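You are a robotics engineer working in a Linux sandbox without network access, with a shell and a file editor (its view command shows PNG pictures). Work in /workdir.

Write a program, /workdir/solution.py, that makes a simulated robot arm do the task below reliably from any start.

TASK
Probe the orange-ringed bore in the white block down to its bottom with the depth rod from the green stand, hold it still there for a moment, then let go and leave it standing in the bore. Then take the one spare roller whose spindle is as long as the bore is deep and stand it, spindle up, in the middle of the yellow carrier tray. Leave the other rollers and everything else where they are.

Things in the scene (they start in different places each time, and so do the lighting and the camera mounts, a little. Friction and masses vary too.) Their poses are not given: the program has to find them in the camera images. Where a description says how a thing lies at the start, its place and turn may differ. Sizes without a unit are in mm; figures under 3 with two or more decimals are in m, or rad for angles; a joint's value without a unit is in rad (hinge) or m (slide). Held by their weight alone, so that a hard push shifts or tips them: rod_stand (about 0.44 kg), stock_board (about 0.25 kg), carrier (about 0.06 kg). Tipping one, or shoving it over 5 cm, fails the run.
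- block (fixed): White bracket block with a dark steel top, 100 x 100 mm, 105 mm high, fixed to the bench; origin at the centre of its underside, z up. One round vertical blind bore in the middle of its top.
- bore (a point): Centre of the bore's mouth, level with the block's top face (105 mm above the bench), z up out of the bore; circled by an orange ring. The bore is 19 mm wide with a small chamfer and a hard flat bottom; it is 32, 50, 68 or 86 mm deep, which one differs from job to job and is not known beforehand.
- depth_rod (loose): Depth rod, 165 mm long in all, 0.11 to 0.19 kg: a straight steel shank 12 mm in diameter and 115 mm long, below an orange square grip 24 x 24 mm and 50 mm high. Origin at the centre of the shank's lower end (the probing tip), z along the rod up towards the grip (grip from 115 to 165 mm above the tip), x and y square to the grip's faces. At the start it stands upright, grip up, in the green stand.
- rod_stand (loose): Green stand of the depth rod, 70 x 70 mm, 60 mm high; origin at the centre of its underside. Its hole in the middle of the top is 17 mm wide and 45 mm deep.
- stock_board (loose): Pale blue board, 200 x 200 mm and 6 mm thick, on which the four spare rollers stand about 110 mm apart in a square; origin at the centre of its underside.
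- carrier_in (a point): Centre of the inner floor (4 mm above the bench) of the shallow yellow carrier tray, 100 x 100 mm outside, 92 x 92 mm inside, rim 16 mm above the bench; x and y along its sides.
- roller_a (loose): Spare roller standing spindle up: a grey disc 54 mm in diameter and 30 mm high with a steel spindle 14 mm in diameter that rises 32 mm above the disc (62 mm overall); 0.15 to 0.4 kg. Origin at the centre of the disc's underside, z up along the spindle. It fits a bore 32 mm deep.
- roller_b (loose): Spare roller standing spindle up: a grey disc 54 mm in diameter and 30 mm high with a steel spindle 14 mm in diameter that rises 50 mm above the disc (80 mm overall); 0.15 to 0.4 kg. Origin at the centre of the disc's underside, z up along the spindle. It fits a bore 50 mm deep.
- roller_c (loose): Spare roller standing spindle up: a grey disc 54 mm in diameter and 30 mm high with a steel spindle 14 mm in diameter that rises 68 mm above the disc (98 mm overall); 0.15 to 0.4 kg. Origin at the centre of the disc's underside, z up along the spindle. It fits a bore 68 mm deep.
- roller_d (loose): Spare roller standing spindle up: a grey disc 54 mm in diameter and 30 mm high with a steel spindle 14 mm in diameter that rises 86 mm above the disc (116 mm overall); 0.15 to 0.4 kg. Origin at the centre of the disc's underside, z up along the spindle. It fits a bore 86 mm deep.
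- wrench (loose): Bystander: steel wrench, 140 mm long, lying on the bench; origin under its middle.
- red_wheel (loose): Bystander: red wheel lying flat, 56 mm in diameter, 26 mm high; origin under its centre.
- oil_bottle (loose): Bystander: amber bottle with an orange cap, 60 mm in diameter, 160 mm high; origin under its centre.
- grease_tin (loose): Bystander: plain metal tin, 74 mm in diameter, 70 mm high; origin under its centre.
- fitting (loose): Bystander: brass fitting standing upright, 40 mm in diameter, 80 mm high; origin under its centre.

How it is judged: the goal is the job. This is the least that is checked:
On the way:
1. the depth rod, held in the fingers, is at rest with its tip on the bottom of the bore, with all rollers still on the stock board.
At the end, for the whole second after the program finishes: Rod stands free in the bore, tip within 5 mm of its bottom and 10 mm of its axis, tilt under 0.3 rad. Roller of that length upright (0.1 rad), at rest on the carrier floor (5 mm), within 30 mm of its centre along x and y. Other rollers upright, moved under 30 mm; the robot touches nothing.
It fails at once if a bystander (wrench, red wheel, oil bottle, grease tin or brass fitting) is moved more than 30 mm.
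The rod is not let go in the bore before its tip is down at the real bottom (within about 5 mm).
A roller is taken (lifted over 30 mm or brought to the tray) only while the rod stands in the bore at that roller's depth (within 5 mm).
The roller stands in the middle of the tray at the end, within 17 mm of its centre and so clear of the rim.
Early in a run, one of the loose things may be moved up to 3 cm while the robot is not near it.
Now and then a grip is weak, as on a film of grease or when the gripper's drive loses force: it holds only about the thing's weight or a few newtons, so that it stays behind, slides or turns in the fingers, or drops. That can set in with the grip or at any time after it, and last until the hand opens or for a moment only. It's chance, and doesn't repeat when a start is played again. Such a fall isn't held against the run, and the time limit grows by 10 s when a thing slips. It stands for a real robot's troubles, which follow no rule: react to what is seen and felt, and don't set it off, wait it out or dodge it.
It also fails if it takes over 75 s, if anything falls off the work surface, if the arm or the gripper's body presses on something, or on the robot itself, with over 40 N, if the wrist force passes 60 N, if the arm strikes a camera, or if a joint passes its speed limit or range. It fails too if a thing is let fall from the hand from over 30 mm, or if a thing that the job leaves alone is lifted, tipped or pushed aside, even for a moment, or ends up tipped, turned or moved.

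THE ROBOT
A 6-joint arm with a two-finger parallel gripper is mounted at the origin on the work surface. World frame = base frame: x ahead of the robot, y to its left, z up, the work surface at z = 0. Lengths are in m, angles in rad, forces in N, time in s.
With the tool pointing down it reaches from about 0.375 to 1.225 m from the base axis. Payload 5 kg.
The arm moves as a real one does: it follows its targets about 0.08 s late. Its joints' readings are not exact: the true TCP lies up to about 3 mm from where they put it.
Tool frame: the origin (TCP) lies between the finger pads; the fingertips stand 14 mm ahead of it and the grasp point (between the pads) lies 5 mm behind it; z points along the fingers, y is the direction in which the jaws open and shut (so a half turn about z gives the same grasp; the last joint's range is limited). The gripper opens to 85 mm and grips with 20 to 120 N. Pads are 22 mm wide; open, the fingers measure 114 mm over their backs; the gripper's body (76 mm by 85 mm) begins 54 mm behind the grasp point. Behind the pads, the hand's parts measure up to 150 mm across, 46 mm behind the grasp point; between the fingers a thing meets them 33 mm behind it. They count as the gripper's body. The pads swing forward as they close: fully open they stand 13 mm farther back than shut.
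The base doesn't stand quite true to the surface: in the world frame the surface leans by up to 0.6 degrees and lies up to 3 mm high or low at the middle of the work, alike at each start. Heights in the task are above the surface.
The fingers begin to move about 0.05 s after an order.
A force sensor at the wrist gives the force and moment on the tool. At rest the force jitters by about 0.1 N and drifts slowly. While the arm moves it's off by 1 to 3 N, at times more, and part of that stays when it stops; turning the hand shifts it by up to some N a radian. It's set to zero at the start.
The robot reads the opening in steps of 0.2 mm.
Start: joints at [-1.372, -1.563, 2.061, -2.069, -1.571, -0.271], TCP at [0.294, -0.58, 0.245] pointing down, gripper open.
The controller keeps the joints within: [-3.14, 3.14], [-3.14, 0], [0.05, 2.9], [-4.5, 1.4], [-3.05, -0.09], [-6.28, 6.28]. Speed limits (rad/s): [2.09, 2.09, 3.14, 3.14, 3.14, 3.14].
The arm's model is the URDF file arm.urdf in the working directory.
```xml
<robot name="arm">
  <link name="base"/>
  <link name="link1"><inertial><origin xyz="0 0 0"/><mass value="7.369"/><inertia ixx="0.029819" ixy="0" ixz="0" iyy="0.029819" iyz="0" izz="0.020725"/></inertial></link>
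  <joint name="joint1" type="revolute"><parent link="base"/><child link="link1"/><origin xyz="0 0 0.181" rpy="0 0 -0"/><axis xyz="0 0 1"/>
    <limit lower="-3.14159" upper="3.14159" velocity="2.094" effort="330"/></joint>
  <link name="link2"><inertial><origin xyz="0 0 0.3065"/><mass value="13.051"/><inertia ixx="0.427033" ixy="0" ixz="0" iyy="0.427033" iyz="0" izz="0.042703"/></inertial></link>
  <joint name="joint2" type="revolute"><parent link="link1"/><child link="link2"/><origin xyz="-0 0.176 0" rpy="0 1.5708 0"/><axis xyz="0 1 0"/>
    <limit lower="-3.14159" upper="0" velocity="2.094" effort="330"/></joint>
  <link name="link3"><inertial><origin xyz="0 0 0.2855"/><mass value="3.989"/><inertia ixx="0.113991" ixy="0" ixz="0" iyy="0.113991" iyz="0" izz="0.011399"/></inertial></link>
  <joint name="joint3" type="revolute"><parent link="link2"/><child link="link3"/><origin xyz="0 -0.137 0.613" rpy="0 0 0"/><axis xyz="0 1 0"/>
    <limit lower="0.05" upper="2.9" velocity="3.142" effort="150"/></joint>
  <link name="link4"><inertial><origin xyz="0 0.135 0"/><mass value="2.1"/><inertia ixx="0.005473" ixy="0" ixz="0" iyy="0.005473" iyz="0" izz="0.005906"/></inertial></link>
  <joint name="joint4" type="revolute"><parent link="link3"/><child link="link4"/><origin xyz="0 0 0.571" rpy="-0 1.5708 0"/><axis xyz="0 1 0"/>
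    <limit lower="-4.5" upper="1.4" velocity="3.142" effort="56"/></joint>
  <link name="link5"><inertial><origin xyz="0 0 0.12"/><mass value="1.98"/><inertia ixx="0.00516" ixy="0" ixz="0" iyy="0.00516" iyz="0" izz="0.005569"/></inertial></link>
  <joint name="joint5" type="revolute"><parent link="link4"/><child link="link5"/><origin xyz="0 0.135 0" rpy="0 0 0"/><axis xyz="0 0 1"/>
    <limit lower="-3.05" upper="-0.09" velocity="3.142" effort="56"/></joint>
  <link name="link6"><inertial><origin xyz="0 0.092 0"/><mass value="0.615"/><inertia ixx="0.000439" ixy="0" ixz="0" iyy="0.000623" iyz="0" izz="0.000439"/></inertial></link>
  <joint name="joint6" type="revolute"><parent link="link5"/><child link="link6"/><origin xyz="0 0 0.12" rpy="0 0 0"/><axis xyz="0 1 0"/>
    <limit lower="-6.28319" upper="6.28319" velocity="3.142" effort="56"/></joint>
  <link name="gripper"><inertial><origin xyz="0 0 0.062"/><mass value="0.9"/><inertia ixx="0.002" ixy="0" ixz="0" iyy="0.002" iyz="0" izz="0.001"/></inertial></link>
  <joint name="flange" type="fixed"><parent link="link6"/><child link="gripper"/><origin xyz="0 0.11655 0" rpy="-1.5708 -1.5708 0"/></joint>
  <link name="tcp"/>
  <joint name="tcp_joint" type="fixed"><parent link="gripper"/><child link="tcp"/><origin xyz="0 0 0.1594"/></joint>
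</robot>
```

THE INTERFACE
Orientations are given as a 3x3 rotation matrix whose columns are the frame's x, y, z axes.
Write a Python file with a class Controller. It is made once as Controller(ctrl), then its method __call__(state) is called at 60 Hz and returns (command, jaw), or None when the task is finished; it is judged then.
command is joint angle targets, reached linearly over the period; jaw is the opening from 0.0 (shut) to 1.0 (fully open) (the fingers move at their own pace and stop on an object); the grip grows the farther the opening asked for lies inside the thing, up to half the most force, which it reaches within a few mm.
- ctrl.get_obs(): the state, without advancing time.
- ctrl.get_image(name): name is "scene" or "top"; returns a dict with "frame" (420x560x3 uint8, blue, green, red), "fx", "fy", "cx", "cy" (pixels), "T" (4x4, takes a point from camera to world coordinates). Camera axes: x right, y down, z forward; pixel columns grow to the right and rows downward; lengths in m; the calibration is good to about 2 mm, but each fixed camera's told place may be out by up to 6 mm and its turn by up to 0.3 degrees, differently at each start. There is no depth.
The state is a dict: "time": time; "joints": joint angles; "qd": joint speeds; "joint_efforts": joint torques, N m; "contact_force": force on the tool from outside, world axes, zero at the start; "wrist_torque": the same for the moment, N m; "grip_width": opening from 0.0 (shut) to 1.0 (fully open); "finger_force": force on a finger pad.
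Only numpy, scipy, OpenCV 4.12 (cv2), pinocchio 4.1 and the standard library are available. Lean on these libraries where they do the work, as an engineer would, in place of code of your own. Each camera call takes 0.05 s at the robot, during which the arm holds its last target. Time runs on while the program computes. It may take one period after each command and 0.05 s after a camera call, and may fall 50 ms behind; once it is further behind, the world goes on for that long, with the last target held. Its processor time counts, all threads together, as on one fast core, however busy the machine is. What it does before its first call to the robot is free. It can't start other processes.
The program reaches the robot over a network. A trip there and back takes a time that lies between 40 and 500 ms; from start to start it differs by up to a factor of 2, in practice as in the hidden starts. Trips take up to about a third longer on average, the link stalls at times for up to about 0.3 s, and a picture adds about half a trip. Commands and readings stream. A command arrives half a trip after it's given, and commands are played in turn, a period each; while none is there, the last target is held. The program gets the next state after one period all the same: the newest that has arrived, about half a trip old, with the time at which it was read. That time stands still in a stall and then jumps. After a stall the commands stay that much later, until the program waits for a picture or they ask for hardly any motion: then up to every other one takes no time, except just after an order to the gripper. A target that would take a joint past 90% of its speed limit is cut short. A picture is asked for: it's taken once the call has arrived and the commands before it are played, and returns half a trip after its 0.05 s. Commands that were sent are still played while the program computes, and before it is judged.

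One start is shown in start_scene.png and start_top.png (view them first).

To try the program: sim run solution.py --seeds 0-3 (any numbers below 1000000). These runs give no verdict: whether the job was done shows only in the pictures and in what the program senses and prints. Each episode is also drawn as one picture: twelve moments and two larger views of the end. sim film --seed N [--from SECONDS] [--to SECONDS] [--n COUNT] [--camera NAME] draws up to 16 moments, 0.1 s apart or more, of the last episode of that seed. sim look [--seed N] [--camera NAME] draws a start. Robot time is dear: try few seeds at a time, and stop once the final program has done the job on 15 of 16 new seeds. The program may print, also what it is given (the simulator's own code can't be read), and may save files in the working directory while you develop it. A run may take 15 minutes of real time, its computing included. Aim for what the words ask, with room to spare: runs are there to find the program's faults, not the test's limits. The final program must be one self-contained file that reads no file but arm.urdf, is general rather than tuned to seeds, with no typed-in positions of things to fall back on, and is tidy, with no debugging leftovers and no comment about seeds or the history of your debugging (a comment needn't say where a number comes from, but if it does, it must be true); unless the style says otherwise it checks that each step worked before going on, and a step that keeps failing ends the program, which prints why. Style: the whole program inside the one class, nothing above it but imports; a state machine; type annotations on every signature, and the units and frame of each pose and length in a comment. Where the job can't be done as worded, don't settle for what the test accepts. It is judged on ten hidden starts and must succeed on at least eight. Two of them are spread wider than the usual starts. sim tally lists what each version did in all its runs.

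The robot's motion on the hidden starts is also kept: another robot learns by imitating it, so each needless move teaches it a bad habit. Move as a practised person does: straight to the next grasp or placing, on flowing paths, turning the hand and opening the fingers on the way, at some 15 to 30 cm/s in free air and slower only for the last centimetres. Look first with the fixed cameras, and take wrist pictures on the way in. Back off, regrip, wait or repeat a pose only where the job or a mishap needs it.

View /workdir/start_scene.png

View /workdir/start_top.png

```bash
cd /workdir; ls -la; sim --help; sim run --help; sim look --help; sim film --help; nproc; python3 -c "import cv2,pinocchio,scipy;print(cv2.__version__)"
```

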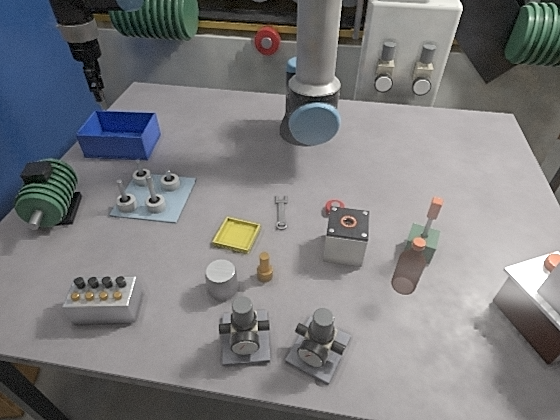

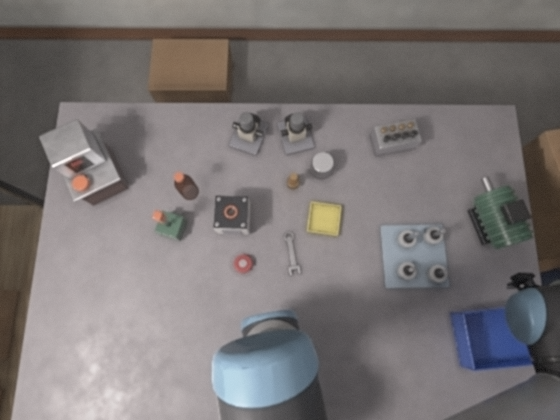

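```text
total 632
drwxr-xr-x  3 agent agent   4096 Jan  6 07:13 .
drwxr-xr-x 23 root  root    4096 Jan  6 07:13 ..
-rw-r--r--  1 agent agent   2861 Jan  1  1970 arm.urdf
drwxr-xr-x  2 agent agent   4096 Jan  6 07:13 pics
-rw-r--r--  1 agent agent 353647 Jan  1  1970 start_scene.png
-rw-r--r--  1 agent agent 273306 Jan  1  1970 start_top.png
usage: sim [-h] {run,look,film,tally} ...

positional arguments:
  {run,look,film,tally}

options:
  -h, --help            show this help message and exit
usage: sim run [-h] [--seeds SEEDS] [--film] program

positional arguments:
  program

options:
  -h, --help     show this help message and exit
  --seeds SEEDS
  --film
usage: sim look [-h] [--seed SEED] [--camera CAMERA]

options:
  -h, --help       show this help message and exit
  --seed SEED
  --camera CAMERA
usage: sim film [-h] [--seed SEED] [--from START] [--to STOP] [--n N]
                [--camera CAMERA]

options:
  -h, --help       show this help message and exit
  --seed SEED
  --from START
  --to STOP
  --n N
  --camera CAMERA
4
4.12.0
```

```bash
cd /workdir; for s in 1 2 3; do sim look --seed $s; done; ls pics; sim tally; python3 -c "import matplotlib; print('mpl')"; python3 -V; pip list 2>/dev/null
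```

```text
picture: /workdir/pics/look_1.png
picture: /workdir/pics/look_2.png
picture: /workdir/pics/look_3.png
look_1.png
look_2.png
look_3.png
no runs yet
Python 3.13.15
Traceback (most recent call last):
  File "<string>", line 1, in <module>
    import matplotlib; print('mpl')
    ^^^^^^^^^^^^^^^^^
ModuleNotFoundError: No module named 'matplotlib'
```

View /workdir/pics/look_1.png

View /workdir/pics/look_2.png

View /workdir/pics/look_3.png

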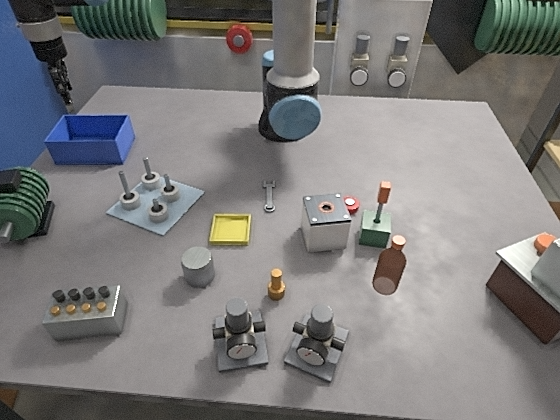

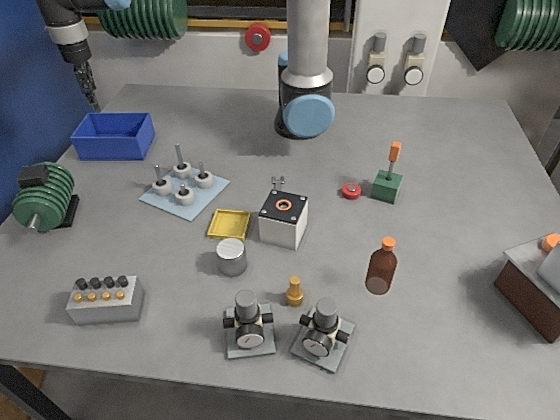

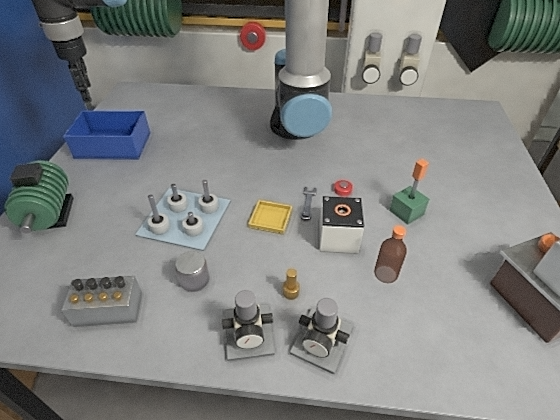

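```bash
cd /workdir; mkdir -p data dev; cat > dev/capture.py <<'E'
import numpy as np, pickle, time, os
class Controller:
    def __init__(s, ctrl):
        s.c=ctrl; s.n=0; s.d={}; s.log=[]
    def __call__(s, st):
        s.n+=1
        s.log.append(st['time'])
        if s.n==1: s.q=np.array(st['joints']); print(st)
        if s.n==3:
            for k in ('scene','top','scene2','top2'):
                s.d[k]=s.c.get_image(k.rstrip('2')); print(k,s.c.get_obs()['time'])
            print({k:{a:b for a,b in s.d[k].items() if a!='frame'} for k in ('scene','top')})
            n=len([f for f in os.listdir('/workdir/data') if f.startswith('cap')])
            pickle.dump(s.d,open(f'/workdir/data/cap_{time.time_ns()}.pkl','wb'))
        if s.n>12:
            print(np.round(s.log,3)); return None
        return s.q,1.0
E
sim run dev/capture.py --seeds 0-3; ls data pics
```

```text
seed 0: ran (2.25 s)
  peaks (forces smoothed over 0.04 s; joint_speed as a share of its limit): {'wrist_N': 0.02, 'joint_speed': 0.0}
  printed:
    {'time': 0.0, 'joints': array([-1.37200097, -1.56330038,  2.06120189, -2.06879966, -1.57080146,
           -0.27100277]), 'qd': array([ 0.001594  , -0.00104667, -0.00364407, -0.00112218, -0.00353229,
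            0.00013616]), 'joint_efforts': array([ 1.89689760e-01, -4.26257234e+01, -4.13442157e+01, -4.13662861e+00,
           -2.36928716e-02,  1.26084893e-02]), 'contact_force': array([0., 0., 0.]), 'wrist_torque': array([-4.87306251e-05, -6.85655464e-04,  4.14760121e-04]), 'finger_force': 0.0, 'grip_width': 1.000304449648712}
    scene 0.1667
    top 0.3417
    scene2 0.5167
    top2 0.6917
    {'scene': {'fx': 392.8302140269353, 'fy': 392.8302140269353, 'cx': 277.1349651260113, 'cy': 215.24810600548565, 'T': array([[-0.12687189,  0.70368875, -0.69908917,  1.25099453],
           [ 0.99191791,  0.09110388, -0.08831165,  0.1026683 ],
           [ 0.00154582, -0.70464333, -0.70955999,  0.7992051 ],
           [ 0.        ,  0.        ,  0.        ,  1.        ]])}, 'top': {'fx': 399.76006405788206, 'fy': 399.76006405788206, 'cx': 278.58165396656204, 'cy': 211.74631733030094, 'T': array([[-0.02307325, -0.97320456,  0.2287805 ,  0.28155548],
           [-0.99973033,  0.02185951, -0.0078383 ,  0.00686407],
           [ 0.00262724, -0.22889966, -0.97344648,  1.26207132],
           [ 0.        ,  0.        ,  0.        ,  1.        ]])}}
    [0.    0.    0.    0.708 0.725 0.742 0.758 0.775 0.792 0.808 0.825 0.842
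     0.858]
seed 1: ran (2.22 s)
  peaks (forces smoothed over 0.04 s; joint_speed as a share of its limit): {'wrist_N': 0.03, 'joint_speed': 0.0}
  printed:
    {'time': 0.0, 'joints': array([-1.37199967, -1.56329919,  2.06120008, -2.06880095, -1.57080109,
           -0.27099934]), 'qd': array([-0.00072937,  0.00059114, -0.00314853,  0.0001363 ,  0.00293293,
            0.00306772]), 'joint_efforts': array([ 1.96515478e-01, -4.26669985e+01, -4.13286371e+01, -4.13195416e+00,
            1.10894670e-02,  2.93296310e-02]), 'contact_force': array([0., 0., 0.]), 'wrist_torque': array([0.00794714, 0.00529779, 0.00299457]), 'finger_force': 0.0, 'grip_width': 1.000304449648712}
    scene 0.1667
    top 0.3333
    scene2 0.5083
    top2 0.675
    {'scene': {'fx': 392.8302140269353, 'fy': 392.8302140269353, 'cx': 277.1349651260113, 'cy': 215.24810600548565, 'T': array([[-0.08501366,  0.69199992, -0.71687432,  1.25383206],
           [ 0.99637674,  0.06082293, -0.05944721,  0.08106357],
           [ 0.00246493, -0.71933072, -0.6946634 ,  0.76094096],
           [ 0.        ,  0.        ,  0.        ,  1.        ]])}, 'top': {'fx': 399.76006405788206, 'fy': 399.76006405788206, 'cx': 278.58165396656204, 'cy': 211.74631733030094, 'T': array([[-0.03737348, -0.97107905,  0.23581498,  0.26402526],
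           [-0.99928851,  0.03751464, -0.00388956,  0.01754138],
           [-0.00506945, -0.23579257, -0.97179019,  1.2830576 ],
           [ 0.        ,  0.        ,  0.        ,  1.        ]])}}
    [0.    0.    0.    0.692 0.7   0.717 0.742 0.75  0.767 0.792 0.808 0.825
     0.833]
seed 2: ran (2.42 s)
  peaks (forces smoothed over 0.04 s; joint_speed as a share of its limit): {'wrist_N': 0.03, 'joint_speed': 0.0}
  printed:
    {'time': 0.0, 'joints': array([-1.37199793, -1.56329915,  2.06120092, -2.06879978, -1.57080251,
           -0.2709983 ]), 'qd': array([-0.00114835, -0.00150654,  0.00185705,  0.00148835,  0.00130496,
           -0.00233431]), 'joint_efforts': array([ 1.89802835e-01, -4.26947441e+01, -4.13454458e+01, -4.13725610e+00,
           -2.08367750e-02, -2.26553352e-02]), 'contact_force': array([0., 0., 0.]), 'wrist_torque': array([-0.000122  ,  0.00115455,  0.00087064]), 'finger_force': 0.0, 'grip_width': 1.000304449648712}
    scene 0.2
    top 0.4167
    scene2 0.625
    top2 0.8417
    {'scene': {'fx': 392.8302140269353, 'fy': 392.8302140269353, 'cx': 277.1349651260113, 'cy': 215.24810600548565, 'T': array([[-0.13180049,  0.69831754, -0.70354904,  1.27031923],
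           [ 0.99105732,  0.07791194, -0.10832871,  0.10875428],
           [-0.02083297, -0.7115352 , -0.70234154,  0.78496608],
           [ 0.        ,  0.        ,  0.        ,  1.        ]])}, 'top': {'fx': 399.76006405788206, 'fy': 399.76006405788206, 'cx': 278.58165396656204, 'cy': 211.74631733030094, 'T': array([[-0.08923144, -0.96866113,  0.2318046 ,  0.27544858],
           [-0.99598223,  0.08501235, -0.02814772,  0.03452297],
           [ 0.00755935, -0.23338492, -0.97235505,  1.2882956 ],
           [ 0.        ,  0.        ,  0.        ,  1.        ]])}}
    [0.    0.    0.    0.858 0.875 0.892 0.908 0.925 0.942 0.958 0.975 0.992
     1.   ]
seed 3: ran (2.2 s)
  peaks (forces smoothed over 0.04 s; joint_speed as a share of its limit): {'wrist_N': 0.02, 'joint_speed': 0.0}
  printed:
    {'time': 0.0, 'joints': array([-1.37199919, -1.56329938,  2.06119962, -2.06879993, -1.57079935,
           -0.27100003]), 'qd': array([-1.70165429e-03,  1.67756636e-03,  8.81955882e-05,  2.15715392e-03,
           -1.39456275e-03, -1.54531320e-03]), 'joint_efforts': array([ 1.63458342e-01, -4.27413594e+01, -4.13525370e+01, -4.10194295e+00,
           -5.98351540e-03, -4.49585566e-03]), 'contact_force': array([0., 0., 0.]), 'wrist_torque': array([-0.00625634,  0.00097991,  0.00476937]), 'finger_force': 0.0, 'grip_width': 1.000304449648712}
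    scene 0.1667
    top 0.3333
    scene2 0.4917
    top2 0.6583
    {'scene': {'fx': 392.8302140269353, 'fy': 392.8302140269353, 'cx': 277.1349651260113, 'cy': 215.24810600548565, 'T': array([[-0.11971524,  0.7006959 , -0.70334453,  1.26954156],
           [ 0.99274584,  0.07654146, -0.09272058,  0.09332009],
           [-0.01113391, -0.70934242, -0.70477611,  0.78631701],
           [ 0.        ,  0.        ,  0.        ,  1.        ]])}, 'top': {'fx': 399.76006405788206, 'fy': 399.76006405788206, 'cx': 278.58165396656204, 'cy': 211.74631733030094, 'T': array([[ 0.08549226, -0.97532293,  0.20355896,  0.2884772 ],
           [-0.9962529 , -0.08636511,  0.00460818,  0.0177295 ],
           [ 0.01308593, -0.20319017, -0.97905184,  1.28930463],
           [ 0.        ,  0.        ,  0.        ,  1.        ]])}}
    [0.    0.    0.    0.675 0.692 0.708 0.725 0.742 0.758 0.775 0.792 0.808
     0.825]
seed 0 drawn, picture: /workdir/pics/film_4_0.png
seed 1 drawn, picture: /workdir/pics/film_4_1.png
seed 2 drawn, picture: /workdir/pics/film_4_2.png
seed 3 drawn, picture: /workdir/pics/film_4_3.png
4 run
data:
cap_1799219629006280494.pkl
cap_1799219629112833743.pkl
cap_1799219629573541003.pkl
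cap_1799219629956937973.pkl

pics:
film_4_0.png
film_4_1.png
film_4_2.png
film_4_3.png
look_1.png
look_2.png
look_3.png
```

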